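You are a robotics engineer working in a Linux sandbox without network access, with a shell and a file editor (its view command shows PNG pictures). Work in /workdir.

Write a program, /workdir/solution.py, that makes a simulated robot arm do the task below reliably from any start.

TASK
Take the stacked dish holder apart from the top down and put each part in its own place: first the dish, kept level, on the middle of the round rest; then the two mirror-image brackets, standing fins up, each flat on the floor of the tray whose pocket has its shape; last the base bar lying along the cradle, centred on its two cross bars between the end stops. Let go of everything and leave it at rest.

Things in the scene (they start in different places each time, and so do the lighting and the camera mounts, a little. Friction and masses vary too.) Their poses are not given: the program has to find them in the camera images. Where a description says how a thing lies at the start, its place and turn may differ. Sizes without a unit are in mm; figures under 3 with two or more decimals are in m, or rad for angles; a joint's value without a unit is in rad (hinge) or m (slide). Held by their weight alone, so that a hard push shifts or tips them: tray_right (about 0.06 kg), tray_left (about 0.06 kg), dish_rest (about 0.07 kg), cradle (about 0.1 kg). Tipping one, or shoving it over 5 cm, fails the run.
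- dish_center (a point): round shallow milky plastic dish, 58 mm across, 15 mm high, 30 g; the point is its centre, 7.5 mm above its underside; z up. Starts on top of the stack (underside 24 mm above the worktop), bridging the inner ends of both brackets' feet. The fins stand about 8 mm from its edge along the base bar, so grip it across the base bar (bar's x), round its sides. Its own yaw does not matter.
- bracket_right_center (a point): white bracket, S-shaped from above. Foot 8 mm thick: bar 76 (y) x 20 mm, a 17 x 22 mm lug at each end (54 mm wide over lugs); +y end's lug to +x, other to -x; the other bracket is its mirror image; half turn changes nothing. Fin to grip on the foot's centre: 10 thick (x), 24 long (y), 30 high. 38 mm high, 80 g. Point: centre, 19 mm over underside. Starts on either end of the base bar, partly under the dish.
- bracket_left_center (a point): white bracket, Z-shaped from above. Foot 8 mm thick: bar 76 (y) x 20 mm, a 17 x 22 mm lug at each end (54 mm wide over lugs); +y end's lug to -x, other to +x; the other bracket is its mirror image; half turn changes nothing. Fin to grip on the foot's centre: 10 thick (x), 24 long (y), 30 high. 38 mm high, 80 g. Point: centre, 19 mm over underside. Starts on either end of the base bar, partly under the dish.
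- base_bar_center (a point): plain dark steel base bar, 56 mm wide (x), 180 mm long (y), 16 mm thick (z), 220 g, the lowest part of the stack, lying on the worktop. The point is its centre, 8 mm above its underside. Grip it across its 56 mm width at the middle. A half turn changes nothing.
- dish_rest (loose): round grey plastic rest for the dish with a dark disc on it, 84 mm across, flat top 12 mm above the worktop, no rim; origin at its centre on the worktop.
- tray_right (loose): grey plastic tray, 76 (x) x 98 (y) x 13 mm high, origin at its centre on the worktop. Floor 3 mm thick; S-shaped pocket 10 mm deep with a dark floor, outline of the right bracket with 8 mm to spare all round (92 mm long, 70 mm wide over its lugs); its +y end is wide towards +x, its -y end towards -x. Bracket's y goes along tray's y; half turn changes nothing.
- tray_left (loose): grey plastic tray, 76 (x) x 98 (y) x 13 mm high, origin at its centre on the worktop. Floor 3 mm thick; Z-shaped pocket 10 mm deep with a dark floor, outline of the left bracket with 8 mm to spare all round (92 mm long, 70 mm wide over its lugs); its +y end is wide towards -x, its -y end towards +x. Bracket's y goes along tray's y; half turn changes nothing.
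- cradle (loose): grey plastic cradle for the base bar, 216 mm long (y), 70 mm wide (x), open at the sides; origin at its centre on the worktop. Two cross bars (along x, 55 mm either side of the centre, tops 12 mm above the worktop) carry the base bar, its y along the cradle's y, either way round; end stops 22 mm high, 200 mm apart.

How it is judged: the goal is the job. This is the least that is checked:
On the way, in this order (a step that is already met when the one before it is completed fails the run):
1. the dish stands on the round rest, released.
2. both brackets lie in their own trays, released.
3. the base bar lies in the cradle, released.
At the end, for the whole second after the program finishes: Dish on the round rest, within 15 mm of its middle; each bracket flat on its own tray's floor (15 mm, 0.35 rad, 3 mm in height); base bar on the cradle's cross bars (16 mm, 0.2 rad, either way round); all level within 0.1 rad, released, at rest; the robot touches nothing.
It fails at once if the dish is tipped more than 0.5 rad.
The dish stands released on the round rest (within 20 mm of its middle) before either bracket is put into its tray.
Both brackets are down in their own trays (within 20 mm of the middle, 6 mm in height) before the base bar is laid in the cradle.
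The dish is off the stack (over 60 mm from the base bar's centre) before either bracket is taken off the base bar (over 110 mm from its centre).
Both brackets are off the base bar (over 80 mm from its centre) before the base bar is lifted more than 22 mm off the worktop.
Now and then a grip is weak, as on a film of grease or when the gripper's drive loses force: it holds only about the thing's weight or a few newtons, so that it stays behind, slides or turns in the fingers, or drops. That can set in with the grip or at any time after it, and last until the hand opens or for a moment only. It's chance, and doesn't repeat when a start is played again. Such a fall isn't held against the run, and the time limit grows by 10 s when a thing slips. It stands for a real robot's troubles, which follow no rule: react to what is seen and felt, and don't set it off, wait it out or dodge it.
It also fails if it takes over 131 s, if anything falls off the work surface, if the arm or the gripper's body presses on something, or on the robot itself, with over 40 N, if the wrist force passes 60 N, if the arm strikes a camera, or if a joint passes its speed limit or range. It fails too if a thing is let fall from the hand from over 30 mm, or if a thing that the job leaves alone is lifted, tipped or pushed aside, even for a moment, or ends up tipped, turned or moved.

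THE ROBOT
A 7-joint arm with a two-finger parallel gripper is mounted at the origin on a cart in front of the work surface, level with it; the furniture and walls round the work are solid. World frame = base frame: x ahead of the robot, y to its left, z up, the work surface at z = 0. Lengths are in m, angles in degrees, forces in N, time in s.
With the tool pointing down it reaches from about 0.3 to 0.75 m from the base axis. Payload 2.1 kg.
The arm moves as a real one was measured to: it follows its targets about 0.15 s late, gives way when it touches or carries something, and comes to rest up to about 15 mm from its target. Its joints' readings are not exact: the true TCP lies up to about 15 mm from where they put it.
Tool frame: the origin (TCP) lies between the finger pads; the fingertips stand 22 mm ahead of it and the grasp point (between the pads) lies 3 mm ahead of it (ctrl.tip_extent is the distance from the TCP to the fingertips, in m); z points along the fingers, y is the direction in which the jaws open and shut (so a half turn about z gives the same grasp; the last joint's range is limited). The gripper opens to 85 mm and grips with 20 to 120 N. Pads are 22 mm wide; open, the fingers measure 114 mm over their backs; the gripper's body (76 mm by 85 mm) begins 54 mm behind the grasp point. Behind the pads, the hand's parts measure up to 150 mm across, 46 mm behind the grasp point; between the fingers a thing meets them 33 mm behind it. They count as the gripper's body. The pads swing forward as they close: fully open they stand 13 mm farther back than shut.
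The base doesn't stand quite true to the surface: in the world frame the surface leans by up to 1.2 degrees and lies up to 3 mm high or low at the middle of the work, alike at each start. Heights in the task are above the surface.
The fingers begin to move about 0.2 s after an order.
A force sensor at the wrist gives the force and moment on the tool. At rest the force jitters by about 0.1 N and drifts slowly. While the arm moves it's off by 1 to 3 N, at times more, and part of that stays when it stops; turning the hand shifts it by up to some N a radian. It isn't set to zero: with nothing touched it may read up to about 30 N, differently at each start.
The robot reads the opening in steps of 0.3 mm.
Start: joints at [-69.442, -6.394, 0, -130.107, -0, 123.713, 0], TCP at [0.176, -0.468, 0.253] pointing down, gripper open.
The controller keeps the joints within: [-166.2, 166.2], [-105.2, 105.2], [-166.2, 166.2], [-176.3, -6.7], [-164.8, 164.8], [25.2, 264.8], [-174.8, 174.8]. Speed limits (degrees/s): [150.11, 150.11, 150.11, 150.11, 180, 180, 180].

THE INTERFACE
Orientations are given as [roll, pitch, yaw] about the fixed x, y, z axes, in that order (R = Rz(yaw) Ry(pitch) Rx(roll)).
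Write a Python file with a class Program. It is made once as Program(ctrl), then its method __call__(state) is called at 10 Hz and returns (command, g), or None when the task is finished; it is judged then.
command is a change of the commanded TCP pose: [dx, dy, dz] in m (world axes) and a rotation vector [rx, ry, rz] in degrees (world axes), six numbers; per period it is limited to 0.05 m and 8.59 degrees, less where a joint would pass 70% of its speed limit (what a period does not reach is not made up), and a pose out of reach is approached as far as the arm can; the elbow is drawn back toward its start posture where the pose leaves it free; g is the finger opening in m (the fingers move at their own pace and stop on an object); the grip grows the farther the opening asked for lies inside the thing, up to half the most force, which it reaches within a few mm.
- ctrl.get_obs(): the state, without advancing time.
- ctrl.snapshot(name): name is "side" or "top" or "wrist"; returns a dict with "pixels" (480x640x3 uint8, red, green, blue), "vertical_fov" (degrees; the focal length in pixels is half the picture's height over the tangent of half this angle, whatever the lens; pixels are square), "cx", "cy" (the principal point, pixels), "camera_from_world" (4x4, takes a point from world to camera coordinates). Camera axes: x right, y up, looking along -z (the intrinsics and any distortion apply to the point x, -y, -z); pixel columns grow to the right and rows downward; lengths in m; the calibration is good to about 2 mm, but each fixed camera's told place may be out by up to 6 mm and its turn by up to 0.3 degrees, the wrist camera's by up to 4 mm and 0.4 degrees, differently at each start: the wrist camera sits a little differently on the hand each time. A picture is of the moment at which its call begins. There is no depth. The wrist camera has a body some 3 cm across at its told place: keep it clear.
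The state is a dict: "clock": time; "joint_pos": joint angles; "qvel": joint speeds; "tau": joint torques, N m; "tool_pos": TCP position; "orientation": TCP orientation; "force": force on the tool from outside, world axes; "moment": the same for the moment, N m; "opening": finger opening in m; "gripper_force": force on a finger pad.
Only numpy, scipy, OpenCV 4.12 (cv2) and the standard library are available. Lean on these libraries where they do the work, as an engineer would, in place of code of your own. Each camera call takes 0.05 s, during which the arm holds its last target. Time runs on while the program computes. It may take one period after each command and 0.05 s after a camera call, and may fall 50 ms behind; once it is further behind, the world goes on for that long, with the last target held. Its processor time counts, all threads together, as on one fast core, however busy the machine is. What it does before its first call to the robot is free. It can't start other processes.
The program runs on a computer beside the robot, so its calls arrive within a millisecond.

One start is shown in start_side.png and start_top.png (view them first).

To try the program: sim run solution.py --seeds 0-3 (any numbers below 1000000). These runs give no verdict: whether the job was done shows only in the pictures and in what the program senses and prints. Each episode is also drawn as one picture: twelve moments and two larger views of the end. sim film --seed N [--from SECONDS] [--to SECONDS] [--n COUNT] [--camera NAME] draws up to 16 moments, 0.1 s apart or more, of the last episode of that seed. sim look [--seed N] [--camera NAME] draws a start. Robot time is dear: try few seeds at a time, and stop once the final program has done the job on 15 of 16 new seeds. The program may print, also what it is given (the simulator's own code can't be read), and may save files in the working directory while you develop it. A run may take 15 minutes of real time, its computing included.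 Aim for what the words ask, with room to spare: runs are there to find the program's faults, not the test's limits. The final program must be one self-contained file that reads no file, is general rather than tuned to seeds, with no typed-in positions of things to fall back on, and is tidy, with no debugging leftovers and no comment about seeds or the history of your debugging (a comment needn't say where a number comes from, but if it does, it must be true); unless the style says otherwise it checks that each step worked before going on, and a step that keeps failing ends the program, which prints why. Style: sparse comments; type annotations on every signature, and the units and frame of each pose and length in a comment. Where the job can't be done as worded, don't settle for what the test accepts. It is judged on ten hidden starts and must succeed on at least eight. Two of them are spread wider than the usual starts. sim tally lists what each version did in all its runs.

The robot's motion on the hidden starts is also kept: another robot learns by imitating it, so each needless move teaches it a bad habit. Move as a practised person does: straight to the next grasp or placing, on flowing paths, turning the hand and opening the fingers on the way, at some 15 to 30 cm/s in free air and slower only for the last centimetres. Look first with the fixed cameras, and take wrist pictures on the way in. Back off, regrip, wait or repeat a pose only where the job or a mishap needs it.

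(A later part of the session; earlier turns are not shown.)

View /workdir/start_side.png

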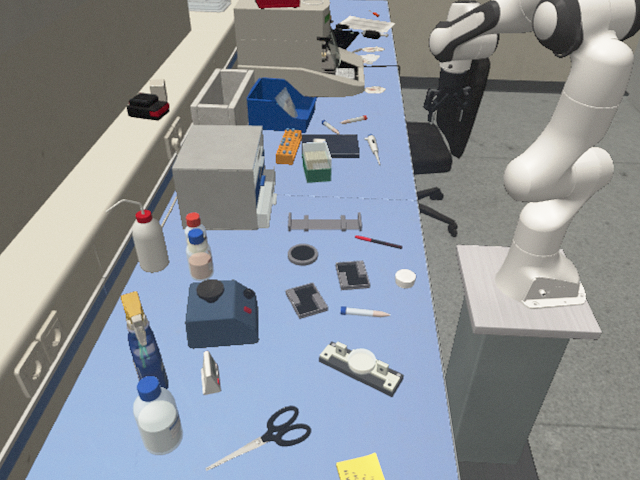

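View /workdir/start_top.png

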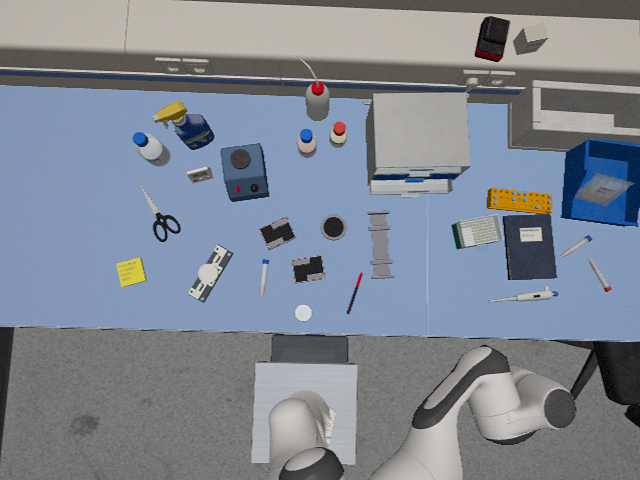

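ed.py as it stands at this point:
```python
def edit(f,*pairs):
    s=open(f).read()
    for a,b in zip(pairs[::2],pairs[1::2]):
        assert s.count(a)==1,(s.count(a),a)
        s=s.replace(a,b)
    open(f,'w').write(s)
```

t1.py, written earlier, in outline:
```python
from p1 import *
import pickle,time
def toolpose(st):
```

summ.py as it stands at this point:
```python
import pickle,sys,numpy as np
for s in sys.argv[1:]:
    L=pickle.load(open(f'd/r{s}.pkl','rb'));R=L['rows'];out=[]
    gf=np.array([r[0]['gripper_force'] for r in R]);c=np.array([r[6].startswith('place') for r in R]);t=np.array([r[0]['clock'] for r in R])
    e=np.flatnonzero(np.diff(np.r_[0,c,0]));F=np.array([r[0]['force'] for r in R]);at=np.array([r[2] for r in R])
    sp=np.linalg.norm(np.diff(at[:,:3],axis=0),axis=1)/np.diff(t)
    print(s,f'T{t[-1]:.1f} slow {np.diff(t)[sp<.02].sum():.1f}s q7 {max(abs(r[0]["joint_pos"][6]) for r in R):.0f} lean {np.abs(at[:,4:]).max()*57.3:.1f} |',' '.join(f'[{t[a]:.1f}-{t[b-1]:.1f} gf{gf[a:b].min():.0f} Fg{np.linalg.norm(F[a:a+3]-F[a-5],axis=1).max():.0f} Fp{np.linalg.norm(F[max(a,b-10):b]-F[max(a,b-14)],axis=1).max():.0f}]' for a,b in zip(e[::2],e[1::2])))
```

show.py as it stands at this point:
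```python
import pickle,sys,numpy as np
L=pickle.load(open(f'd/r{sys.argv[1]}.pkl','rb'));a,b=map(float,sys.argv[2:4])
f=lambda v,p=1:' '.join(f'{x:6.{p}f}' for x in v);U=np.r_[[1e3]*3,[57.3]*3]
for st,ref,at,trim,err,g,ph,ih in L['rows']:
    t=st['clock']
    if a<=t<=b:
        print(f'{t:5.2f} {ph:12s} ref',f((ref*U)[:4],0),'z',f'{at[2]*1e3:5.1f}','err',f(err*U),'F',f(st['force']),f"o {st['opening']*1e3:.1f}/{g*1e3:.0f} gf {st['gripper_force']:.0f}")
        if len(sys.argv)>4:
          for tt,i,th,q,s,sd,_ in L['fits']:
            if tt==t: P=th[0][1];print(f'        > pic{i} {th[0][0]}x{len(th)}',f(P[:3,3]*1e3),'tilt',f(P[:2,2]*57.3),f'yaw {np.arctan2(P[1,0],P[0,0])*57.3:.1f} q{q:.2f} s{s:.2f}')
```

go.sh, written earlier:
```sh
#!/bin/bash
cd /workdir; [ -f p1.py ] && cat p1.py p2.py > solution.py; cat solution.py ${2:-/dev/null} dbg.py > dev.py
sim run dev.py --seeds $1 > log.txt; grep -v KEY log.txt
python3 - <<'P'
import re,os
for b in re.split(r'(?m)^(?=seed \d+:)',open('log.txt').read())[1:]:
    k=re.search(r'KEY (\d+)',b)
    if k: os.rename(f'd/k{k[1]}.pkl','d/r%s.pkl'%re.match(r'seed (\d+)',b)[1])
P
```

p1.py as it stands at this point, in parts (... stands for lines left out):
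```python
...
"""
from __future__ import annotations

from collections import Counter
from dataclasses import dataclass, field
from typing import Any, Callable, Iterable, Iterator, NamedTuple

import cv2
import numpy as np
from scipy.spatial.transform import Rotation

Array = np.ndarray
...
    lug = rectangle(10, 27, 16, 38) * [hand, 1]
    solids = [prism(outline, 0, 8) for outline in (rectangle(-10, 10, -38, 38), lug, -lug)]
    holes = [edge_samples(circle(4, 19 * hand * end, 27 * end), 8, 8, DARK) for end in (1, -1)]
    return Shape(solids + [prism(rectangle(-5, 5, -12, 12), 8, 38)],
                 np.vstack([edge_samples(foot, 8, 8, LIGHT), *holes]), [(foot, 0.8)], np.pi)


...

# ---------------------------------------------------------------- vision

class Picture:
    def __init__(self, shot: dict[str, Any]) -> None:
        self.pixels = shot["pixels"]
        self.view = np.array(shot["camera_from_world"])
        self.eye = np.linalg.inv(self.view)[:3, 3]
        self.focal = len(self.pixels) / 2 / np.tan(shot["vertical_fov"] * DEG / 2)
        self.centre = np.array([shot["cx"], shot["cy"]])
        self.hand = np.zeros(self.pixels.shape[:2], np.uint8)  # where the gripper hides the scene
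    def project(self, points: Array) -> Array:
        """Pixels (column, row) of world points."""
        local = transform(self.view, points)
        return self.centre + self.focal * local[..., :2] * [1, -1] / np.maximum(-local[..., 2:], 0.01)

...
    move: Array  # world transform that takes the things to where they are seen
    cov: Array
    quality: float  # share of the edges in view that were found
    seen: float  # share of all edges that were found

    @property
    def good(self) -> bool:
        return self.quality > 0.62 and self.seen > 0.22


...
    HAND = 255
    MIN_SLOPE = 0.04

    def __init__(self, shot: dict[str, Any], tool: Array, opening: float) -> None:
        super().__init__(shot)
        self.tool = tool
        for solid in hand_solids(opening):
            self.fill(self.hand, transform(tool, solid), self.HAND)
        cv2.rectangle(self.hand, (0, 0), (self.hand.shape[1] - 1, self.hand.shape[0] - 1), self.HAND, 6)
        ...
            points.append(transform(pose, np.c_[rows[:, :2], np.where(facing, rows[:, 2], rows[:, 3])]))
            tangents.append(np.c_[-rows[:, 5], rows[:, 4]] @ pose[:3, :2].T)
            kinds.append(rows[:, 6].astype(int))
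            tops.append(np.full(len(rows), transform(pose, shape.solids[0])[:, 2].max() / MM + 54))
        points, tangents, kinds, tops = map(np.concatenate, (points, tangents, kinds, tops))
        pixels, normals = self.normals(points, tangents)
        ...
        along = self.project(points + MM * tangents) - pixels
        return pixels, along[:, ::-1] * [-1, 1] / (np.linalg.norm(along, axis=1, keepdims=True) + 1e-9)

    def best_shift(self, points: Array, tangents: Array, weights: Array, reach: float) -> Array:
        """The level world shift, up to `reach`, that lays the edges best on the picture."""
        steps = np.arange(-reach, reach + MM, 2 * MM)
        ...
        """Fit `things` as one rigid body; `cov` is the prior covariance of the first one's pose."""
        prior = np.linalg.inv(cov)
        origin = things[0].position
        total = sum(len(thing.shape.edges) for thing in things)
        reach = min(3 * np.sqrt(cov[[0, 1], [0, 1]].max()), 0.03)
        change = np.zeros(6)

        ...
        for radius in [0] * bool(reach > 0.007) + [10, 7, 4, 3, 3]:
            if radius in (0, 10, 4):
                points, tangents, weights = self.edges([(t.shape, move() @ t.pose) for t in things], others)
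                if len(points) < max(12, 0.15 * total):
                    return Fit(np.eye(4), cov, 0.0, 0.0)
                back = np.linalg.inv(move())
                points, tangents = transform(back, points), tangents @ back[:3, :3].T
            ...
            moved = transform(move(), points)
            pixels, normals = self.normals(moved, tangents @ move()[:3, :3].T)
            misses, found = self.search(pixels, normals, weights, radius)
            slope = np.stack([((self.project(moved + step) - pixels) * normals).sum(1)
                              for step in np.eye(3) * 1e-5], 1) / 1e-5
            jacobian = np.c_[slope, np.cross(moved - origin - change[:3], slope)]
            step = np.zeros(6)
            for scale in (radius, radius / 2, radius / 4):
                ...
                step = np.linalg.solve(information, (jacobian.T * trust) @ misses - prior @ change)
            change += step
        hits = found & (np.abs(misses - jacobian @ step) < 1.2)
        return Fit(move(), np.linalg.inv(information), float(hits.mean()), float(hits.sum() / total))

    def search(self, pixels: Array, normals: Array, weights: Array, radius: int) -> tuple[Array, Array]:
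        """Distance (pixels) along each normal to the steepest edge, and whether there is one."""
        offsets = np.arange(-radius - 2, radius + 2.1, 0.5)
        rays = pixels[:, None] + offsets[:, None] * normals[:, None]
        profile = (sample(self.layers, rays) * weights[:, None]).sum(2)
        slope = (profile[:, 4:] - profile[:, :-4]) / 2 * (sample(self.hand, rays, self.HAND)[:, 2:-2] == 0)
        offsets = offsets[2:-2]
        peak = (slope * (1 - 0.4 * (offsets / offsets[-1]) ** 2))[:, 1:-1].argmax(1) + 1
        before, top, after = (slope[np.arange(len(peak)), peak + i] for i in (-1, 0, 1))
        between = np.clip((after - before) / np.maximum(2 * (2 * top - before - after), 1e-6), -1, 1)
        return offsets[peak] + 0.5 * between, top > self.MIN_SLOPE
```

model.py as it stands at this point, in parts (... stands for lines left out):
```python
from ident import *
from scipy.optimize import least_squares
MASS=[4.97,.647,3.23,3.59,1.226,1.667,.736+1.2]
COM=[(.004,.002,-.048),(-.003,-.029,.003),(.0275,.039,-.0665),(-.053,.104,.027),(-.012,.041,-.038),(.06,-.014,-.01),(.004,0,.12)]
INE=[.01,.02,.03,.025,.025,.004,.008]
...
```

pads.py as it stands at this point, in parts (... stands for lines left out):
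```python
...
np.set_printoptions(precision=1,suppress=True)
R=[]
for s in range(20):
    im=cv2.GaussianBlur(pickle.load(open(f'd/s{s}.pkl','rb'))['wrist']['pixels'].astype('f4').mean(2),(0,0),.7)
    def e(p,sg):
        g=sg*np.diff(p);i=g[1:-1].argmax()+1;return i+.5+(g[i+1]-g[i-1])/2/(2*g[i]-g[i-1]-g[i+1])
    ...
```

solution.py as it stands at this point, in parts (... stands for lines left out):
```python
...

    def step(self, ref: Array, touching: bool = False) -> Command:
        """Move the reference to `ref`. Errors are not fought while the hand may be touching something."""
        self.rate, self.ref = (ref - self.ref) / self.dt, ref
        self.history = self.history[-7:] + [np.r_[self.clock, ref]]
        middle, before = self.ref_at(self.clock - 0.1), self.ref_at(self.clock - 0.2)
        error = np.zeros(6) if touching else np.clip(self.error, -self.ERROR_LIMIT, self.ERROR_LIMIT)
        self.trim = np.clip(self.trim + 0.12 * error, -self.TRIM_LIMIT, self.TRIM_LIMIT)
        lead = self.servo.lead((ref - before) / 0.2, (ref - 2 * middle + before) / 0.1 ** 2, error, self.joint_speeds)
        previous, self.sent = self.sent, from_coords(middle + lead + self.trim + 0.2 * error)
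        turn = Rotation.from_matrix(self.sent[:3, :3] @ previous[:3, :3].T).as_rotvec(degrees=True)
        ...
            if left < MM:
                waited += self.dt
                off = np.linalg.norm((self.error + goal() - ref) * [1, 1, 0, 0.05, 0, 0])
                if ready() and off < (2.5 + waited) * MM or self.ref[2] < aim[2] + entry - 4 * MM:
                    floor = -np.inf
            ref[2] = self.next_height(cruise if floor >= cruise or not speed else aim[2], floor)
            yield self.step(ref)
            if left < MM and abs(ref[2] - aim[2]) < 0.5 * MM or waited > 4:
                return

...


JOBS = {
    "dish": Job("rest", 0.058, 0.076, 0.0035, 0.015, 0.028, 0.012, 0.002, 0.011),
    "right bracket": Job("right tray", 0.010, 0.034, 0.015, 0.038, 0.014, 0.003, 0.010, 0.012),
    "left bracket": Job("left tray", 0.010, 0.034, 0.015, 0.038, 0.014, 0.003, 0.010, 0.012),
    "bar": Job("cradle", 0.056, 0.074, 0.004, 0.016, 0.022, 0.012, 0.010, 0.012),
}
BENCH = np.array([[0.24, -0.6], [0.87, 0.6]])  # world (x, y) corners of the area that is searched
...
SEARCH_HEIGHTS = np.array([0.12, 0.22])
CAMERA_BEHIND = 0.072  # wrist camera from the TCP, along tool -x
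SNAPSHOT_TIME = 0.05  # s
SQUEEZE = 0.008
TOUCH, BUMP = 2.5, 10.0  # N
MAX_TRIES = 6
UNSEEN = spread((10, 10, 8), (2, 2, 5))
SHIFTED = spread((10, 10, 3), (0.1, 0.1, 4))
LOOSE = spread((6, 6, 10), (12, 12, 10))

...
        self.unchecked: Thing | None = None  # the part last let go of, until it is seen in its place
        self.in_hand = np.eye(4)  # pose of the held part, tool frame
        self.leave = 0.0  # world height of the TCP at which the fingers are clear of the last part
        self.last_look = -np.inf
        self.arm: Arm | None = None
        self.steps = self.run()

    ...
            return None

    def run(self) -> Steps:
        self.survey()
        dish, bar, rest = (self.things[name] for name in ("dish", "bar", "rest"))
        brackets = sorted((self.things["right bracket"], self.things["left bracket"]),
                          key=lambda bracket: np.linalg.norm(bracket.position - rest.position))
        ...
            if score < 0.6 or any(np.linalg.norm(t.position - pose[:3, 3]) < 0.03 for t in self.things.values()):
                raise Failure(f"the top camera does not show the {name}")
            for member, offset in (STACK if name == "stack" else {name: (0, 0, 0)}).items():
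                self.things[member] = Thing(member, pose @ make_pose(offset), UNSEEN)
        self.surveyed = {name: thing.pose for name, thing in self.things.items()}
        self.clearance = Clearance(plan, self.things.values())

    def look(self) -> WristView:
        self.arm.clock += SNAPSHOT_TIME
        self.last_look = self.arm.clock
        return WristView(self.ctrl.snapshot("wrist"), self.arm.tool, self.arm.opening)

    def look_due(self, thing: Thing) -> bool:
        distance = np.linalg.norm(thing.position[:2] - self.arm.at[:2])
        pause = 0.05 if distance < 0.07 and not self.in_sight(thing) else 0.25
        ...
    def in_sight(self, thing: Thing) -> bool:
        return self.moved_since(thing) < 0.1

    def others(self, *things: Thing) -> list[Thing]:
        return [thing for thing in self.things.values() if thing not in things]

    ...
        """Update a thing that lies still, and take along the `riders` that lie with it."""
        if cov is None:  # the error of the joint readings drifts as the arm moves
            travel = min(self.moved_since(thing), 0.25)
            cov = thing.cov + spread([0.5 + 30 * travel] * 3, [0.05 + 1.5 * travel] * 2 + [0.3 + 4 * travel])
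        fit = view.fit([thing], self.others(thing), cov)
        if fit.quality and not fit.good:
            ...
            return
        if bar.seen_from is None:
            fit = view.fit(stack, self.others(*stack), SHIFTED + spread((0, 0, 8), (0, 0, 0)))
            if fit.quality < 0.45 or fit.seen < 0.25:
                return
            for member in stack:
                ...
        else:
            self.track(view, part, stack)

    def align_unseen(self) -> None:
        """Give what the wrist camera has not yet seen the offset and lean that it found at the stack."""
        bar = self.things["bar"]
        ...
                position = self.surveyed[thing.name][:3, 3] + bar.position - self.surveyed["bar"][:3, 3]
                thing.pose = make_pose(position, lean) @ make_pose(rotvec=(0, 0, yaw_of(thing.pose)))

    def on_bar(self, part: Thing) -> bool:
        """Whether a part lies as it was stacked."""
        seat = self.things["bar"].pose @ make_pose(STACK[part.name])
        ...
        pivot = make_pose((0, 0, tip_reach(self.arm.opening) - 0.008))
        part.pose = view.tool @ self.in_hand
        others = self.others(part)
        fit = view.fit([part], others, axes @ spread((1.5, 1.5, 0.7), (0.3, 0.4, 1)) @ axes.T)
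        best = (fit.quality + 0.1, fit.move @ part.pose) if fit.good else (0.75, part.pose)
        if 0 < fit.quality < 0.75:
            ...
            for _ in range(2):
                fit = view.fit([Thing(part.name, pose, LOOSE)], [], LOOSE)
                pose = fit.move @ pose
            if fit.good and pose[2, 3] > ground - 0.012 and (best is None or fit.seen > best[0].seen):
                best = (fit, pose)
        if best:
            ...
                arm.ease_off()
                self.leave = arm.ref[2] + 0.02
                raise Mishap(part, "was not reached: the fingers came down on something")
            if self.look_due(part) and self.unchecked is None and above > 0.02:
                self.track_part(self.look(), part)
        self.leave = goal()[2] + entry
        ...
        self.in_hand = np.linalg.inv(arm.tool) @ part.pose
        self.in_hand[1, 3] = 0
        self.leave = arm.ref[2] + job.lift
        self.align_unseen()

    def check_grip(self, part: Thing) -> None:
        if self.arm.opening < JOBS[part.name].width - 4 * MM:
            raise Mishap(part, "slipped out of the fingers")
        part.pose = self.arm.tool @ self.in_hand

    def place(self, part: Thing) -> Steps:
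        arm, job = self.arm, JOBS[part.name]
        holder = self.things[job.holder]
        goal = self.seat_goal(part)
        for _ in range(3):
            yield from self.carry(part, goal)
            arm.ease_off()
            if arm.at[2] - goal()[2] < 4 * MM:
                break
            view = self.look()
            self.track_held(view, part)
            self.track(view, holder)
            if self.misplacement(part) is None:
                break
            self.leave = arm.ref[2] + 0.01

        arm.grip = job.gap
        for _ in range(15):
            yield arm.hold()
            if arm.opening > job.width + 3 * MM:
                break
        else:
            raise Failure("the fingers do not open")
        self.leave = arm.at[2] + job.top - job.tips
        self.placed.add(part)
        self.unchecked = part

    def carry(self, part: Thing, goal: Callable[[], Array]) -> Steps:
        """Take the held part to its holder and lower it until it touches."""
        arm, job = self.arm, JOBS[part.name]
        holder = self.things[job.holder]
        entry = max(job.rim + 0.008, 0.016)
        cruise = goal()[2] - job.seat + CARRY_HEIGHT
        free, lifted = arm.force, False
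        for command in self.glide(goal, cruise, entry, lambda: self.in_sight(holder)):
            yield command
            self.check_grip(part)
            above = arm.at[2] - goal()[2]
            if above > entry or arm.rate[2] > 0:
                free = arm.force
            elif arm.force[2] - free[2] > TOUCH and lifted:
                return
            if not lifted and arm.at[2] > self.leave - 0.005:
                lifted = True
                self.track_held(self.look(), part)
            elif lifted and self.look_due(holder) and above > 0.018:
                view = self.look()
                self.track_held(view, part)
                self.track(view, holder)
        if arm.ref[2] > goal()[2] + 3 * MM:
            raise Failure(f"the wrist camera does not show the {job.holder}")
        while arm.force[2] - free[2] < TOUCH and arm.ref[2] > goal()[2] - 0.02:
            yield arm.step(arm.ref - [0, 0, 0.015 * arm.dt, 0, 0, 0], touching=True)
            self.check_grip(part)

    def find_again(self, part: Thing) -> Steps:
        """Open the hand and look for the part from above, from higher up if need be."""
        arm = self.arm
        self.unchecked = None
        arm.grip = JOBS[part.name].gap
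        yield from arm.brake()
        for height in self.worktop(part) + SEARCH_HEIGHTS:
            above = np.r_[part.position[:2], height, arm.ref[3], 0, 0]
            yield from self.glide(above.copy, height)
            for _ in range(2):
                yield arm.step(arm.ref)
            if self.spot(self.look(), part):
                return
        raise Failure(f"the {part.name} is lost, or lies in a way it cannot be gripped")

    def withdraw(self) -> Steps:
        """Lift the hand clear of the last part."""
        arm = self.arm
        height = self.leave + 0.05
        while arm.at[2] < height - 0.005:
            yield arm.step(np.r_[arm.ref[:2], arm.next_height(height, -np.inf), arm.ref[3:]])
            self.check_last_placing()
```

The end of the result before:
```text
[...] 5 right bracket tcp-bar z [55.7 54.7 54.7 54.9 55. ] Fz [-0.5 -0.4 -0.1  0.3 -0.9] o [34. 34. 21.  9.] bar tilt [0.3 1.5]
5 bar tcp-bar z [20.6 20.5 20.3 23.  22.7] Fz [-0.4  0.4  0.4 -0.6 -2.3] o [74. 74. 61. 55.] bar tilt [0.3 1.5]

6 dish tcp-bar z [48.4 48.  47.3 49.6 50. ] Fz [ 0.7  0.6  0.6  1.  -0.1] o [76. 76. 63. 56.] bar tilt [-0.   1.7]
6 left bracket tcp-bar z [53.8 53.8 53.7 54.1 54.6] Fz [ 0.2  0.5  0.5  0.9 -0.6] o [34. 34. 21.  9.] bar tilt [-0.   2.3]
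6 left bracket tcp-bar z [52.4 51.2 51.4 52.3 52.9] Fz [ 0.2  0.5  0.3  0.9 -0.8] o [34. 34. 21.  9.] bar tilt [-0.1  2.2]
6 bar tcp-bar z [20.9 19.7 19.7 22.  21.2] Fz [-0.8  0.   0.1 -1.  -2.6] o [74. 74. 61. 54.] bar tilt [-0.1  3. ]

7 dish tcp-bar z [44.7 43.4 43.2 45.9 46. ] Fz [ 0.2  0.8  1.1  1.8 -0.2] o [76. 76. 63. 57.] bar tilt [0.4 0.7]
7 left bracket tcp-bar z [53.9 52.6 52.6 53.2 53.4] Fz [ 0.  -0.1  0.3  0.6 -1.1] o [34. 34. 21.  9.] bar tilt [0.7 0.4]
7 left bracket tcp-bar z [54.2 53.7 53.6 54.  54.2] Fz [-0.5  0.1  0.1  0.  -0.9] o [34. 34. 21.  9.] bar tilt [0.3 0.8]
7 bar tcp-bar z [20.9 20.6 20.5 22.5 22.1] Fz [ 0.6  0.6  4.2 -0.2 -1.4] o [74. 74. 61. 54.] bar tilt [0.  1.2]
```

```bash
cd /workdir; python3 - <<'E'
from ed import edit
edit('p1.py',
'''    def __init__(self, shot: dict[str, Any], tool: Array, opening: float) -> None:
        super().__init__(shot)
        self.tool = tool
''','''    def __init__(self, shot: dict[str, Any], tool: Array, opening: float, mount_error: Array) -> None:
        """`mount_error` (m, tool frame) is how far things appear displaced through the camera's told pose."""
        super().__init__(shot)
        self.tool, self.opening = tool, opening
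        self.view = self.view @ make_pose(tool[:3, :3] @ mount_error)
        self.eye = np.linalg.inv(self.view)[:3, 3]
''',
'''        self.eye = np.linalg.inv(self.view)[:3, 3]
        self.focal''','''        self.focal''',
'''            slope = np.stack([((self.project(moved + step) - pixels) * normals).sum(1)
                              for step in np.eye(3) * 1e-5], 1) / 1e-5
''','''            slope = self.slopes(moved, normals)
''',
'''    def best_shift(''','''    def slopes(self, points: Array, normals: Array) -> Array:
        """Pixels along each normal per m of world x, y and z."""
        pixels = self.project(points)
        return np.stack([((self.project(points + step) - pixels) * normals).sum(1) for step in np.eye(3) * 1e-5], 1) / 1e-5

    def pad_offset(self) -> Array:
        """How far (m, tool frame) the open fingertips appear from where they are."""
        gap, tip = self.opening / 2, tip_reach(self.opening)
        inner = [(x * MM, side * (gap + PAD_Y), tip, side, 0, 0) for side in (1, -1) for x in range(-2, 6)]
        near = [(PAD_X, side * (gap + y * MM), tip, 0, -1, 0) for side in (1, -1) for y in (2, 2.7, 3.4, 4)]
        rows = np.array(inner + near)
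        offset = np.zeros(3)
        for radius in (13, 6, 3):
            points = transform(self.tool, rows[:, :3] + offset)
            pixels, normals = self.normals(points, -rows[:, 3:] @ self.tool[:3, :3].T * FLIP)
            misses, found = self.search(pixels, normals, EDGE_WEIGHTS[[DARK] * len(rows)], radius, masked=False)
            if found.mean() < 0.7:
                return np.zeros(3)
            slopes = (self.slopes(points, normals) @ self.tool[:3, :3] * MM)[found]
            offset += least_squares(lambda x: slopes @ x - misses[found], np.zeros(3), loss="soft_l1").x * MM
        return np.clip(offset, -6 * MM, 6 * MM)

    def best_shift(''',
'from scipy.spatial','from scipy.optimize import least_squares\nfrom scipy.spatial',
'''weights: Array, radius: int) -> tuple[Array, Array]:''','''weights: Array, radius: int,
               masked: bool = True) -> tuple[Array, Array]:''',
'''        slope = (profile[:, 4:] - profile[:, :-4]) / 2 * (sample(self.hand, rays, self.HAND)[:, 2:-2] == 0)
''','''        slope = (profile[:, 4:] - profile[:, :-4]) / 2
        if masked:
            slope *= sample(self.hand, rays, self.HAND)[:, 2:-2] == 0
''',
'class Picture:','PAD_X, PAD_Y, FLIP = -0.007, 0.0, 1\nclass Picture:',
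'''    return Shape(solids + [prism(rectangle(-5, 5, -12, 12), 8, 38)],
                 np.vstack([edge_samples(foot, 8, 8, LIGHT), *holes]), [(foot, 0.8)], np.pi)''',
'''    fin = rectangle(-5, 5, -12, 12)
    edges = [edge_samples(foot, 8, 8, LIGHT), edge_samples(fin, 37.5, 37.5, LIGHT), *holes]
    return Shape(solids + [prism(fin, 8, 38)], np.vstack(edges), [(foot, 0.8)], np.pi)''',
'''tops.append(np.full(len(rows), transform(pose, shape.solids[0])[:, 2].max() / MM + 54))''',
'''tops.append(np.maximum(points[-1][:, 2], transform(pose, shape.solids[0])[:, 2].max()) / MM + 54)''',
'''if len(points) < max(12, 0.15 * total):''','''if len(points) < (30 if reach > 0.012 else 16):''',
'''        total = sum(len(thing.shape.edges) for thing in things)
''','',
'float(hits.sum() / total))','int(hits.sum()))','np.eye(4), cov, 0.0, 0.0)','np.eye(4), cov, 0.0, 0)',
'    seen: float  # share of all edges that were found','    hits: int  # their number',
'self.quality > 0.62 and self.seen > 0.22','self.quality > 0.62 + 4 / (self.hits + 1)',
)
E
sed -i 's/r.seen/r.hits/; s/{_L\[.fits.\]\[-1\]\[4\]:.2f}/{_L["fits"][-1][4]}/' dbg.py; sed -i "s/_L\[\"fits\"\]/_L['fits']/" dbg.py; sed -i 's/s{s:.2f}/n{s}/' show.py
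cat > t3.py <<'E'
import p1,pickle
from p1 import *
from t1 import toolpose
for p1.FLIP in(1,-1):
  R=[]
  for s in range(20):
    d=pickle.load(open(f'd/s{s}.pkl','rb'));R.append(WristView(d['wrist'],toolpose(d['st']),d['st']['opening'],np.zeros(3)).pad_offset()*1e3)
  print(np.array(R).T,np.mean(R,0),np.std(R,0))
E
python3 t3.py
```

```text
[[ 0.6  0.2  1.4 -1.7 -2.3 -4.4 -1.5 -1.5 -0.6 -1.4  0.9  1.7 -2.9 -1.5  0.2 -2.1  0.5 -4.   0.7 -0.5]
 [-1.4  2.5 -0.9 -0.3 -0.2 -1.2 -1.4  0.9  1.1 -1.9  2.3 -1.4  0.1 -2.2 -1.1  3.4  0.4  0.4 -0.8  1.8]
 [-1.2 -0.6  0.3 -1.7  3.1  1.6 -2.9 -1.1 -1.1 -1.   1.8  1.1 -2.6 -1.9 -0.6 -2.5 -2.2 -2.7 -2.9 -0. ]] [-0.9 -0.  -0.9] [1.7 1.5 1.7]
[[0. 0. 0. 0. 0. 0. 0. 0. 0. 0. 0. 0. 0. 0. 0. 0. 0. 0. 0. 0.]
 [0. 0. 0. 0. 0. 0. 0. 0. 0. 0. 0. 0. 0. 0. 0. 0. 0. 0. 0. 0.]
 [0. 0. 0. 0. 0. 0. 0. 0. 0. 0. 0. 0. 0. 0. 0. 0. 0. 0. 0. 0.]] [0. 0. 0.] [0. 0. 0.]
```

```bash
cd /workdir; python3 - <<'E'
from ed import edit
edit('p1.py','PAD_X, PAD_Y, FLIP = -0.007, 0.0, 1\n','',
'''        gap, tip = self.opening / 2, tip_reach(self.opening)
        inner = [(x * MM, side * (gap + PAD_Y), tip, side, 0, 0) for side in (1, -1) for x in range(-2, 6)]
        near = [(PAD_X, side * (gap + y * MM), tip, 0, -1, 0) for''','''        gap, tip = self.opening / 2 + 0.3 * MM, tip_reach(self.opening)
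        # Points and tangents on each tip's inner edge and on its edge towards the camera.
        inner = [(x * MM, side * gap, tip, -side, 0, 0) for side in (1, -1) for x in range(-2, 6)]
        near = [(-7.4 * MM, side * (gap + y * MM), tip, 0, 1, 0) for''','-rows[:, 3:] @ self.tool[:3, :3].T * FLIP','rows[:, 3:] @ self.tool[:3, :3].T')
s=open('p2.py').read()
a=s.index('    def align_unseen');b=s.index('    def on_bar')
s=s[:a]+'''    def align_holders(self) -> None:
        """Give the holders the offset and lean that the wrist camera found at the stack, and settle the lean."""
        bar = self.things["bar"]
        lean = np.cross([0, 0, 1], bar.pose[:3, 2])
        bar.cov = spread((2, 2, 2), (0.15, 0.15, 1))
        for job in JOBS.values():
            holder = self.things[job.holder]
            position = holder.position + bar.position - self.surveyed_bar
            holder.pose = make_pose(position, lean) @ make_pose(rotvec=(0, 0, yaw_of(holder.pose)))
        self.surveyed_bar = None

'''+s[b:]
a=s.index('    def place(self');b=s.index('    def find_again')
s=s[:a]+'''    def place(self, part: Thing) -> Steps:
        arm, job = self.arm, JOBS[part.name]
        holder = self.things[job.holder]
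        goal = self.seat_goal(part)
        for _ in range(3):
            yield from self.carry(part, goal)
            arm.ease_off()
            if not self.in_sight(holder):
                yield from self.peek(part, goal)
            elif arm.at[2] - goal()[2] < 4 * MM or self.seated(part):
                break
            self.leave = arm.ref[2] + 0.01
        else:
            if not self.in_sight(holder) or arm.at[2] - goal()[2] > 0.015:
                raise Failure(f"the {part.name} cannot be set down on the {job.holder}")

        arm.grip = job.width + 0.012
        for _ in range(15):
            yield arm.hold()
            if arm.opening > job.width + 3 * MM and arm.pinch < 5:
                break
        else:
            raise Failure(f"the fingers do not come free of the {part.name}")
        self.leave = arm.at[2] + job.top - job.tips
        self.placed.add(part)
        self.unchecked = part

    def seated(self, part: Thing) -> bool:
        """After an early touch: is the part in its place all the same?"""
        self.watch_placing(part)
        return self.misplacement(part) is None

    def watch_placing(self, part: Thing) -> None:
        view = self.look()
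        self.track_held(view, part)
        self.track(view, self.things[JOBS[part.name].holder])

    def peek(self, part: Thing, goal: Callable[[], Array]) -> Steps:
        """Step aside to see a holder that the held part hides."""
        aside = goal() + np.r_[0.06 * self.arm.tool[:2, 1], CARRY_HEIGHT, 0, 0, 0]
        self.leave = aside[2]
        for command in self.glide(aside.copy, aside[2]):
            yield command
            self.check_grip(part)
            self.watch_placing(part)

    def carry(self, part: Thing, seat: Callable[[], Array]) -> Steps:
        """Take the held part to its holder and lower it until it touches."""
        arm, job = self.arm, JOBS[part.name]
        holder = self.things[job.holder]

        def goal() -> Array:  # stops short by as much as the holder's height may have drifted
            return seat() + [0, 0, 0.03 * min(self.moved_since(holder), 0.2), 0, 0, 0]

        entry = max(job.rim + 0.006, 0.014)
        free = deque([arm.force[2]], maxlen=7)  # upward force with nothing touched
        lifted = False
        for command in self.glide(goal, seat()[2] - job.seat + CARRY_HEIGHT, entry, lambda: self.in_sight(holder)):
            yield command
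            self.check_grip(part)
            above = arm.at[2] - seat()[2]
            push = arm.force[2] - np.median(free)
            if lifted and above < 0.04 and push > (TOUCH if above < 5 * MM else 2 * TOUCH):
                return
            if above > 8 * MM:
                free.append(arm.force[2])
            if not lifted and arm.at[2] > self.leave - 0.005:
                lifted = True
                self.track_held(self.look(), part)
            elif lifted and self.is_near(holder) and above > 0.018:
                self.watch_placing(part)
        while self.in_sight(holder) and arm.force[2] - np.median(free) < TOUCH and arm.ref[2] > seat()[2] - 0.02:
            yield arm.step(arm.ref - [0, 0, CREEP * arm.dt, 0, 0, 0], touching=True)
            self.check_grip(part)

'''+s[b:]
a=s.index('    def look_due');b=s.index('    def others')
s=s[:a]+'''    def is_near(self, thing: Thing) -> bool:
        return np.linalg.norm(thing.position[:2] - self.arm.at[:2]) < 0.16

    def in_sight(self, thing: Thing) -> bool:
        """Whether the thing was seen from about here; the bar in the hand hides the cradle early."""
        return self.moved_since(thing) < (0.22 if thing.name == "cradle" else 0.12)

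'''+s[b:]
open('p2.py','w').write(s)
edit('p2.py',
'''        self.surveyed = {name: thing.pose for name, thing in self.things.items()}
''','''        self.surveyed_bar = self.things["bar"].position
''',
'''        self.align_unseen()
''','''        if self.surveyed_bar is not None:
            self.align_holders()
''',
'''        self.last_look = -np.inf
''','''        self.mount_error = np.zeros(3)  # of the wrist camera, tool frame
        self.surveyed_bar: Array | None = None  # world position of the bar, as the top camera gave it
        self.clearance: Clearance | None = None
''',
'''        self.last_look = self.arm.clock
''','',
'self.arm.tool, self.arm.opening)','self.arm.tool, self.arm.opening, self.mount_error)',
'''        self.survey()
''','''        self.mount_error = self.look().pad_offset()
        self.survey()
''',
'self.look_due(part)','self.is_near(part)',
'[0.05 + 1.5 * travel] * 2','[0.02] * 2',
'''self.things[member] = Thing(member, pose @ make_pose(offset), UNSEEN)''','''cov = spread((10, 10, 7), (1.3, 1.3, 5) if name == "stack" else (0.15, 0.15, 5))
                self.things[member] = Thing(member, pose @ make_pose(offset), cov)''',
'UNSEEN = spread((10, 10, 8), (2, 2, 5))\n','',
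'SHIFTED = spread((10, 10, 3), (0.1, 0.1, 4))','SHIFTED = spread((10, 10, 3), (0.02, 0.02, 4))',
'fit.seen < 0.25','fit.hits < 80','fit.seen > best[0].seen','fit.hits > best[0].hits',
'spread((1.5, 1.5, 0.7), (0.3, 0.4, 1))','spread((1.5, 1.5, 0.5), (0.05, 0.05, 1))',
'off < (2.5 + waited) * MM','off < (4 + waited) * MM','or waited > 4:','or waited > (4 if ready() else 0.8):',
'''        if self.arm.opening < JOBS[part.name].width - 4 * MM:''','''        if self.arm.opening < JOBS[part.name].width - SQUEEZE + 2 * MM:''',
'SQUEEZE = 0.008','SQUEEZE = 0.008  # opening asked for, inside the part\nCREEP = 0.018  # m/s while feeling for the seat',
'Job("right tray", 0.010, 0.034, 0.015','Job("right tray", 0.010, 0.034, 0.018','Job("left tray", 0.010, 0.034, 0.015','Job("left tray", 0.010, 0.034, 0.018',
'0.076, 0.0035','0.076, 0.004','0.074, 0.004','0.074, 0.005',
'''        middle, before = self.ref_at(self.clock - 0.1), self.ref_at(self.clock - 0.2)
''','''        middle, before = self.ref_at(self.clock - 0.1), self.ref_at(self.clock - 0.2)
        rate, accel = (ref - before) / 0.2, (ref - 2 * middle + before) / 0.1 ** 2
        middle += rate * (dt - 0.1) / 2  # a target stands longer while pictures are taken
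''','self.servo.lead((ref - before) / 0.2, (ref - 2 * middle + before) / 0.1 ** 2, error','self.servo.lead(rate, accel, error',
'''        self.rate, self.ref = (ref - self.ref) / self.dt, ref''','''        dt = self.dt
        self.rate, self.ref = (ref - self.ref) / dt, ref''')
edit('p1.py','import Counter','import Counter, deque')
E
sed -i 's/for p1.FLIP in(1,-1)/if 1/' t3.py; python3 t3.py; ./go.sh 2,4,6,7 ; python3 summ.py 2 4 6 7; python3 show.py 7 17 26 f | cut -c1-150
```

```text
[[ 1.5  1.   2.3 -0.8 -1.5 -3.6 -0.6 -0.6  0.3 -0.5  1.8  2.6 -2.  -0.7  1.1 -1.2  1.4 -3.2  1.6  0.3]
 [-1.5  2.5 -0.9 -0.4 -0.3 -1.3 -1.5  0.9  1.1 -1.9  2.3 -1.5  0.  -2.3 -1.2  3.4  0.4  0.3 -0.9  1.7]
 [-0.3  0.2  1.2 -0.8  4.   2.5 -2.1 -0.2 -0.2 -0.1  2.7  2.  -1.7 -1.   0.3 -1.6 -1.3 -1.8 -2.   0.9]] [-0.  -0.1  0. ] [1.7 1.6 1.7]
seed 2: ran (28.77 s, 0.72 s of it while the program computed)
  peaks (forces smoothed over 0.04 s; joint_speed as a share of its limit): {'wrist_N': 10.71, 'joint_speed': 0.54}
  printed:
    8.2 lie dish: [-0.6  0.4  1.1] yaw 0.0 tilt 1.0 q 1.00/49
    13.7 lie right bracket: [-1.8  2.2  2.3] yaw 0.0 tilt 3.0 q 0.93/64
    21.2 lie left bracket: [ 2.5  0.6 -0.9] yaw -1.8 tilt 0.4 q 0.81/68
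    27.1 lie bar: [ 0.6 -2.  -0.2] yaw -0.1 tilt 0.7 q 0.93/89
    All four parts are in their places.
seed 4: ran (26.88 s, 0.73 s of it while the program computed)
  peaks (forces smoothed over 0.04 s; joint_speed as a share of its limit): {'wrist_N': 11.66, 'joint_speed': 0.44}
  printed:
    7.7 lie dish: [1.4 0.1 0.1] yaw -0.0 tilt 0.9 q 1.00/46
    13.0 lie right bracket: [ 0.9 -1.3  0.6] yaw 0.6 tilt 1.5 q 0.90/60
    18.8 lie left bracket: [-1.2  1.9  0.9] yaw -0.6 tilt 1.4 q 0.88/64
    25.2 lie bar: [-0.2 -3.  -0.3] yaw 0.0 tilt 0.5 q 0.98/90
    All four parts are in their places.
seed 6: ran (30.92 s, 0.67 s of it while the program computed)
  peaks (forces smoothed over 0.04 s; joint_speed as a share of its limit): {'wrist_N': 12.5, 'joint_speed': 0.45}
  printed:
    9.1 lie dish: [ 3.2 -0.8  0.4] yaw 0.0 tilt 0.5 q 1.00/47
    15.0 lie right bracket: [ 0.5 -0.1  0.8] yaw -0.3 tilt 2.6 q 0.92/66
    21.6 lie left bracket: [-0.4  0.4  0.4] yaw 0.0 tilt 1.5 q 0.85/58
    29.2 lie bar: [ 1.2 -2.4 -1.1] yaw -0.1 tilt 0.8 q 0.98/94
    All four parts are in their places.
seed 7: ran (24.09 s, 0.69 s of it while the program computed)
  peaks (forces smoothed over 0.04 s; joint_speed as a share of its limit): {'wrist_N': 21.79, 'joint_speed': 0.27}
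  printed:
    6.4 lie dish: [ 2.4 -1.2  0.6] yaw -0.0 tilt 0.9 q 1.00/49
    10.9 lie right bracket: [-0.2  0.2  1.5] yaw 0.1 tilt 2.2 q 0.88/59
    16.6 lie left bracket: [-0.9 -2.2  0.8] yaw -1.7 tilt 1.5 q 0.88/61
    21.6 lie bar: [-1.4 -1.5  1.9] yaw 0.3 tilt 0.1 q 0.88/36
    22.4 lie bar: [-1.6 -1.4  2.2] yaw 0.2 tilt 1.1 q 0.96/91
    All four parts are in their places.
seed 2 drawn, picture: /workdir/pics/film_36_2.png
seed 4 drawn, picture: /workdir/pics/film_36_4.png
seed 6 drawn, picture: /workdir/pics/film_36_6.png
seed 7 drawn, picture: /workdir/pics/film_36_7.png
4 run
2 T27.4 slow 5.9s q7 80 lean 4.1 | [4.9-7.6 gf64 Fg1 Fp7] [10.2-13.0 gf60 Fg2 Fp12] [16.4-20.6 gf30 Fg2 Fp3] [23.4-26.5 gf68 Fg3 Fp19]
4 T25.5 slow 5.9s q7 111 lean 1.9 | [5.1-7.1 gf63 Fg1 Fp7] [9.3-12.3 gf59 Fg2 Fp7] [15.7-18.2 gf60 Fg2 Fp6] [20.8-24.6 gf68 Fg3 Fp10]
6 T29.5 slow 5.7s q7 86 lean 1.8 | [5.1-8.4 gf63 Fg1 Fp5] [11.7-14.4 gf61 Fg2 Fp5] [17.2-21.0 gf60 Fg2 Fp5] [24.7-28.7 gf68 Fg4 Fp7]
7 T22.7 slow 5.6s q7 103 lean 2.0 | [3.6-5.8 gf63 Fg2 Fp6] [7.7-10.3 gf60 Fg2 Fp8] [13.3-16.0 gf59 Fg2 Fp7] [18.6-21.8 gf64 Fg2 Fp20]
17.09 pick         ref    529   -203    101     54 z 126.2 err    0.4   -0.3   -1.8    0.2    0.1   -0.1 F    1.0   -3.9    1.6 o 57.6/74 gf 0
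        > pic42 barx1  484.5 -249.2    6.2 tilt    0.5    0.7 yaw -58.3 q1.00 n95
17.24 pick         ref    508   -224     85     43 z 119.1 err    0.9   -2.2   -2.1   -1.7    0.0   -0.1 F    0.9   -4.9    1.5 o 73.9/74 gf 0
        > pic43 barx1  484.2 -248.4    5.9 tilt    0.5    0.7 yaw -58.3 q1.00 n103
17.39 pick         ref    494   -238     70     36 z 103.9 err    3.1    0.5   -0.7   -3.2   -0.1   -0.1 F   -0.8   -6.1    0.8 o 73.9/74 gf 0
        > pic44 barx1  483.7 -247.4    5.7 tilt    0.5    0.7 yaw -58.2 q1.00 n118
17.54 pick         ref    485   -245     53     32 z  89.2 err    3.5    0.1   -1.5   -4.7   -0.1    0.1 F   -0.6   -4.5   -0.2 o 73.9/74 gf 0
        > pic45 barx1  483.3 -246.4    5.6 tilt    0.5    0.7 yaw -58.2 q1.00 n125
17.69 pick         ref    483   -246     43     32 z  74.4 err    2.3   -0.6   -2.2   -4.8   -0.2    0.2 F   -0.3   -5.4    0.6 o 73.9/74 gf 0
        > pic46 barx1  483.0 -245.7    5.3 tilt    0.4    0.7 yaw -58.1 q1.00 n119
17.84 pick         ref    483   -245     33     32 z  57.1 err    0.1   -1.3   -1.3   -4.6   -0.1    0.2 F   -0.6   -4.9   -1.1 o 73.9/74 gf 0
        > pic47 barx1  483.0 -245.2    5.0 tilt    0.4    0.7 yaw -58.1 q1.00 n100
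17.99 pick         ref    483   -245     29     32 z  42.9 err   -0.3   -0.3    1.4   -4.4    0.1    0.0 F    0.6   -4.9    0.9 o 73.9/74 gf 0
18.09 pick         ref    483   -245     27     32 z  36.4 err    0.0    0.4    1.2   -4.4    0.2   -0.0 F    0.2   -4.0    0.0 o 73.9/74 gf 0
18.19 pick         ref    483   -245     27     32 z  31.3 err    0.3    0.6    0.5   -4.3    0.3   -0.1 F    0.4   -4.4   -0.2 o 73.9/48 gf 0
18.29 pick         ref    483   -245     27     32 z  28.8 err    0.3   -0.1   -0.4   -4.1    0.3   -0.1 F    0.1   -4.7    0.1 o 73.9/48 gf 0
18.39 pick         ref    483   -245     27     32 z  28.4 err    0.2   -0.8   -1.1   -3.9    0.2   -0.1 F    0.1   -4.3    1.0 o 73.9/48 gf 0
18.49 pick         ref    483   -245     27     32 z  28.2 err    0.3   -0.6   -1.0   -3.6    0.1   -0.1 F    0.1   -4.2    0.6 o 61.0/48 gf 0
18.59 place/carry  ref    483   -245     33     32 z  30.3 err   -1.0    0.6   -3.0   -3.3    0.1    0.2 F    0.3   -4.6   -0.4 o 54.6/48 gf 64
18.69 place/carry  ref    483   -245     45     32 z  29.2 err   -0.4    0.5   -1.9   -3.3    0.0    0.1 F   -0.3   -4.3   -1.0 o 54.6/48 gf 64
18.79 place/carry  ref    483   -245     62     32 z  29.6 err   -0.6    0.2   -0.9   -3.1    0.0    0.1 F    0.2   -4.3   -2.1 o 54.6/48 gf 64
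18.89 place/carry  ref    483   -240     77     32 z  33.9 err   -1.0   -0.4    2.3   -2.9   -0.0    0.0 F   -0.4   -4.3   -2.3 o 54.6/48 gf 64
18.99 place/carry  ref    481   -219     92     31 z  45.4 err   -2.0   -0.6    4.1   -2.7    0.0    0.0 F    0.3   -4.5   -3.0 o 54.6/48 gf 64
        > pic48 barx1  485.3 -244.2   20.7 tilt    0.6    0.6 yaw -58.6 q1.00 n63
19.14 place/carry  ref    479   -200     96     30 z  69.4 err   -2.4    1.1    3.9   -2.4    0.0    0.1 F    2.0   -6.4   -1.2 o 54.6/48 gf 64
19.24 place/carry  ref    477   -176     96     29 z  82.5 err   -1.4    3.9    1.8   -2.1   -0.1    0.0 F    0.4   -6.8   -1.0 o 54.6/48 gf 64
19.34 place/carry  ref    475   -148     96     28 z  93.0 err   -1.5    0.5   -0.3   -1.8   -0.2    0.1 F    0.8   -5.3   -0.2 o 54.6/48 gf 64
19.44 place/carry  ref    472   -120     96     27 z  97.1 err   -0.4   -2.3   -1.5   -1.6   -0.1   -0.0 F   -0.2   -5.8   -0.6 o 54.2/48 gf 68
19.54 place/carry  ref    470    -93     96     26 z  97.3 err    1.0   -2.7   -1.6   -1.4    0.0   -0.2 F   -0.4   -4.5   -1.7 o 53.9/48 gf 69
19.64 place/carry  ref    467    -65     96     25 z  96.3 err    2.0   -1.7   -0.6   -1.2    0.1   -0.2 F   -0.6   -5.1   -1.3 o 53.9/48 gf 69
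19.74 place/carry  ref    465    -37     96     24 z  95.5 err    2.0   -0.8    0.2   -1.1    0.1   -0.1 F    1.2   -4.6   -1.8 o 53.9/48 gf 69
19.84 place/carry  ref    463    -10     96     22 z  95.4 err    1.4   -0.4    0.3   -0.9    0.1   -0.0 F    0.1   -3.2   -1.9 o 53.9/48 gf 69
19.94 place/carry  ref    460     18     96     21 z  95.8 err    0.8   -0.6   -0.1   -0.8    0.1    0.0 F   -0.6   -3.8   -0.8 o 53.9/48 gf 69
20.04 place/carry  ref    458     46     96     20 z  96.3 err    0.6   -0.8   -0.6   -0.7    0.1    0.0 F    0.2   -5.1   -1.7 o 53.9/48 gf 69
20.14 place/carry  ref    455     73     96     19 z  96.6 err    0.8   -0.7   -0.9   -0.6    0.0   -0.0 F   -0.4   -2.2   -0.2 o 53.9/48 gf 69
20.24 place/carry  ref    453    101     96     18 z  96.6 err    1.2   -0.5   -1.0   -0.5   -0.0   -0.1 F   -0.0   -3.1   -0.3 o 53.9/48 gf 69
20.34 place/carry  ref    451    129     96     17 z  96.6 err    1.3   -0.1   -1.0   -0.4   -0.0   -0.0 F    0.2   -4.3   -0.6 o 53.9/48 gf 69
20.44 place/carry  ref    448    157     96     16 z  96.8 err    2.7    0.7   -1.1   -0.4   -0.0    0.0 F   -0.2   -4.5   -1.9 o 53.9/48 gf 69
20.54 place/carry  ref    446    184     96     15 z  97.0 err    2.9    1.3   -1.4   -0.4   -0.1    0.2 F   -1.4   -4.7   -1.4 o 53.9/48 gf 69
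20.64 place/carry  ref    444    233     96     14 z  96.8 err    0.9    1.1   -1.2   -0.4   -0.2    0.4 F    0.9   -5.1   -1.3 o 53.9/48 gf 69
        > pic49 barx1  449.9  134.4   71.6 tilt    0.1    0.5 yaw -73.2 q0.79 n50
        > pic49 cradlex1  442.1  294.7   -9.9 tilt    0.4    0.7 yaw 102.9 q0.88 n80
20.79 place/carry  ref    444    267     82     13 z  95.1 err   -0.9    3.1    0.5   -0.6   -0.3    0.1 F    1.2   -3.7   -0.9 o 53.9/48 gf 69
        > pic50 barx1  447.7  174.1   69.1 tilt    0.4    0.4 yaw -74.3 q0.98 n60
        > pic50 cradlex1  444.1  292.5   -8.4 tilt    0.4    0.7 yaw 102.7 q0.86 n93
20.94 place/carry  ref    444    286     62     13 z  94.5 err   -1.7    9.3    1.2   -0.2   -0.3   -0.1 F    0.5   -4.6   -0.5 o 53.9/48 gf 69
        > pic51 barx1  446.7  215.6   68.1 tilt    0.5    0.4 yaw -75.2 q0.98 n61
        > pic51 cradlex1  445.6  291.4   -8.8 tilt    0.3    0.7 yaw 102.7 q0.87 n58
21.09 place/carry  ref    446    291     47     12 z  86.5 err   -0.9    4.3   -2.1   -0.3   -0.1    0.2 F    0.3   -2.3   -1.1 o 53.9/48 gf 69
        > pic52 barx1  445.5  256.5   59.8 tilt    0.2    0.6 yaw -76.0 q1.00 n61
        > pic52 cradlex1  447.0  290.1   -8.7 tilt    0.3    0.8 yaw 102.6 q0.80 n37
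21.24 place/carry  ref    446    291     37     12 z  66.6 err    1.0    2.4   -1.0   -0.3    0.1   -0.3 F    0.8   -2.1   -1.4 o 53.9/48 gf 69
        > pic53 barx1  443.5  280.2   39.7 tilt    0.6    0.9 yaw -76.7 q0.97 n60
        > pic53 cradlex1  447.1  290.1   -8.7 tilt    0.3    0.8 yaw 102.4 q0.89 n24
21.39 place/carry  ref    447    291     32     12 z  46.4 err   -0.0    2.8    3.3   -0.2    0.2   -0.4 F    0.6   -2.9   -2.4 o 53.9/48 gf 69
21.49 place/carry  ref    447    291     31     12 z  39.3 err   -1.8    3.4    2.5   -0.2    0.1   -0.3 F    1.3   -2.6    2.9 o 53.9/48 gf 69
21.59 place        ref    447    291     38     12 z  39.1 err   -3.2    2.7   -3.6   -0.2    0.1    0.1 F   -5.4   -6.5   18.6 o 53.9/68 gf 72
        > pic54 barx1  450.1  287.6   12.0 tilt    0.3    0.8 yaw -77.4 q0.97 n60
        > pic54 cradlex1  448.2  288.5   -1.8 tilt    0.3    0.8 yaw 102.3 q0.88 n36
21.74 place        ref    447    291     38     12 z  39.2 err   -3.0    2.3   -8.0   -0.3    0.2    0.2 F   -1.4   -5.9    8.1 o 53.9/68 gf 70
21.84 place        ref    447    291     38     12 z  39.4 err   -3.0    2.4   -4.9   -0.3    0.2    0.2 F    0.9   -4.1    0.4 o 53.9/68 gf 69
21.94 withdraw     ref    447    291     44     12 z  38.8 err   -2.2    3.0   -0.6   -0.2    0.2    0.1 F    0.0   -4.0    0.2 o 66.8/68 gf 0
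22.04 withdraw     ref    447    291     56     12 z  38.5 err   -2.4    4.1   -0.3   -0.2    0.3    0.1 F    0.6   -4.5    0.7 o 68.1/68 gf 0
22.14 withdraw     ref    447    291     73     12 z  40.0 err   -2.7    3.5   -0.3    0.1    0.2    0.2 F    0.2   -4.4   -0.7 o 68.1/68 gf 0
22.24 withdraw     ref    447    291     86     12 z  47.1 err   -2.7    2.0   -0.0    0.2    0.1    0.2 F    0.3   -4.2   -0.1 o 68.1/68 gf 0
22.34 withdraw     ref    447    291     98     12 z  60.4 err   -2.6    1.5    0.0    0.1    0.1    0.2 F    0.5   -4.2   -0.1 o 68.1/68 gf 0
        > pic55 cradlex1  448.9  288.4   -1.4 tilt    0.3    0.8 yaw 102.4 q0.89 n42
        > pic55 barx1  450.7  287.4   12.8 tilt   -0.7    0.5 yaw -77.4 q0.96 n91
22.49 withdraw     ref    447    291    100     12 z  82.1 err   -1.6    1.7    0.8    0.1    0.1    0.2 F    0.4   -4.5    0.8 o 68.1/68 gf 0
22.59 withdraw     ref    447    291    100     12 z  91.9 err   -0.6    1.8    0.2    0.1    0.2    0.2 F    0.4   -4.8    1.1 o 68.1/68 gf 0
22.69              ref    447    291    100     12 z  99.2 err   -0.3    1.5   -0.6    0.1    0.2    0.2 F    0.9   -4.3    1.0 o 68.1/68 gf 0
```

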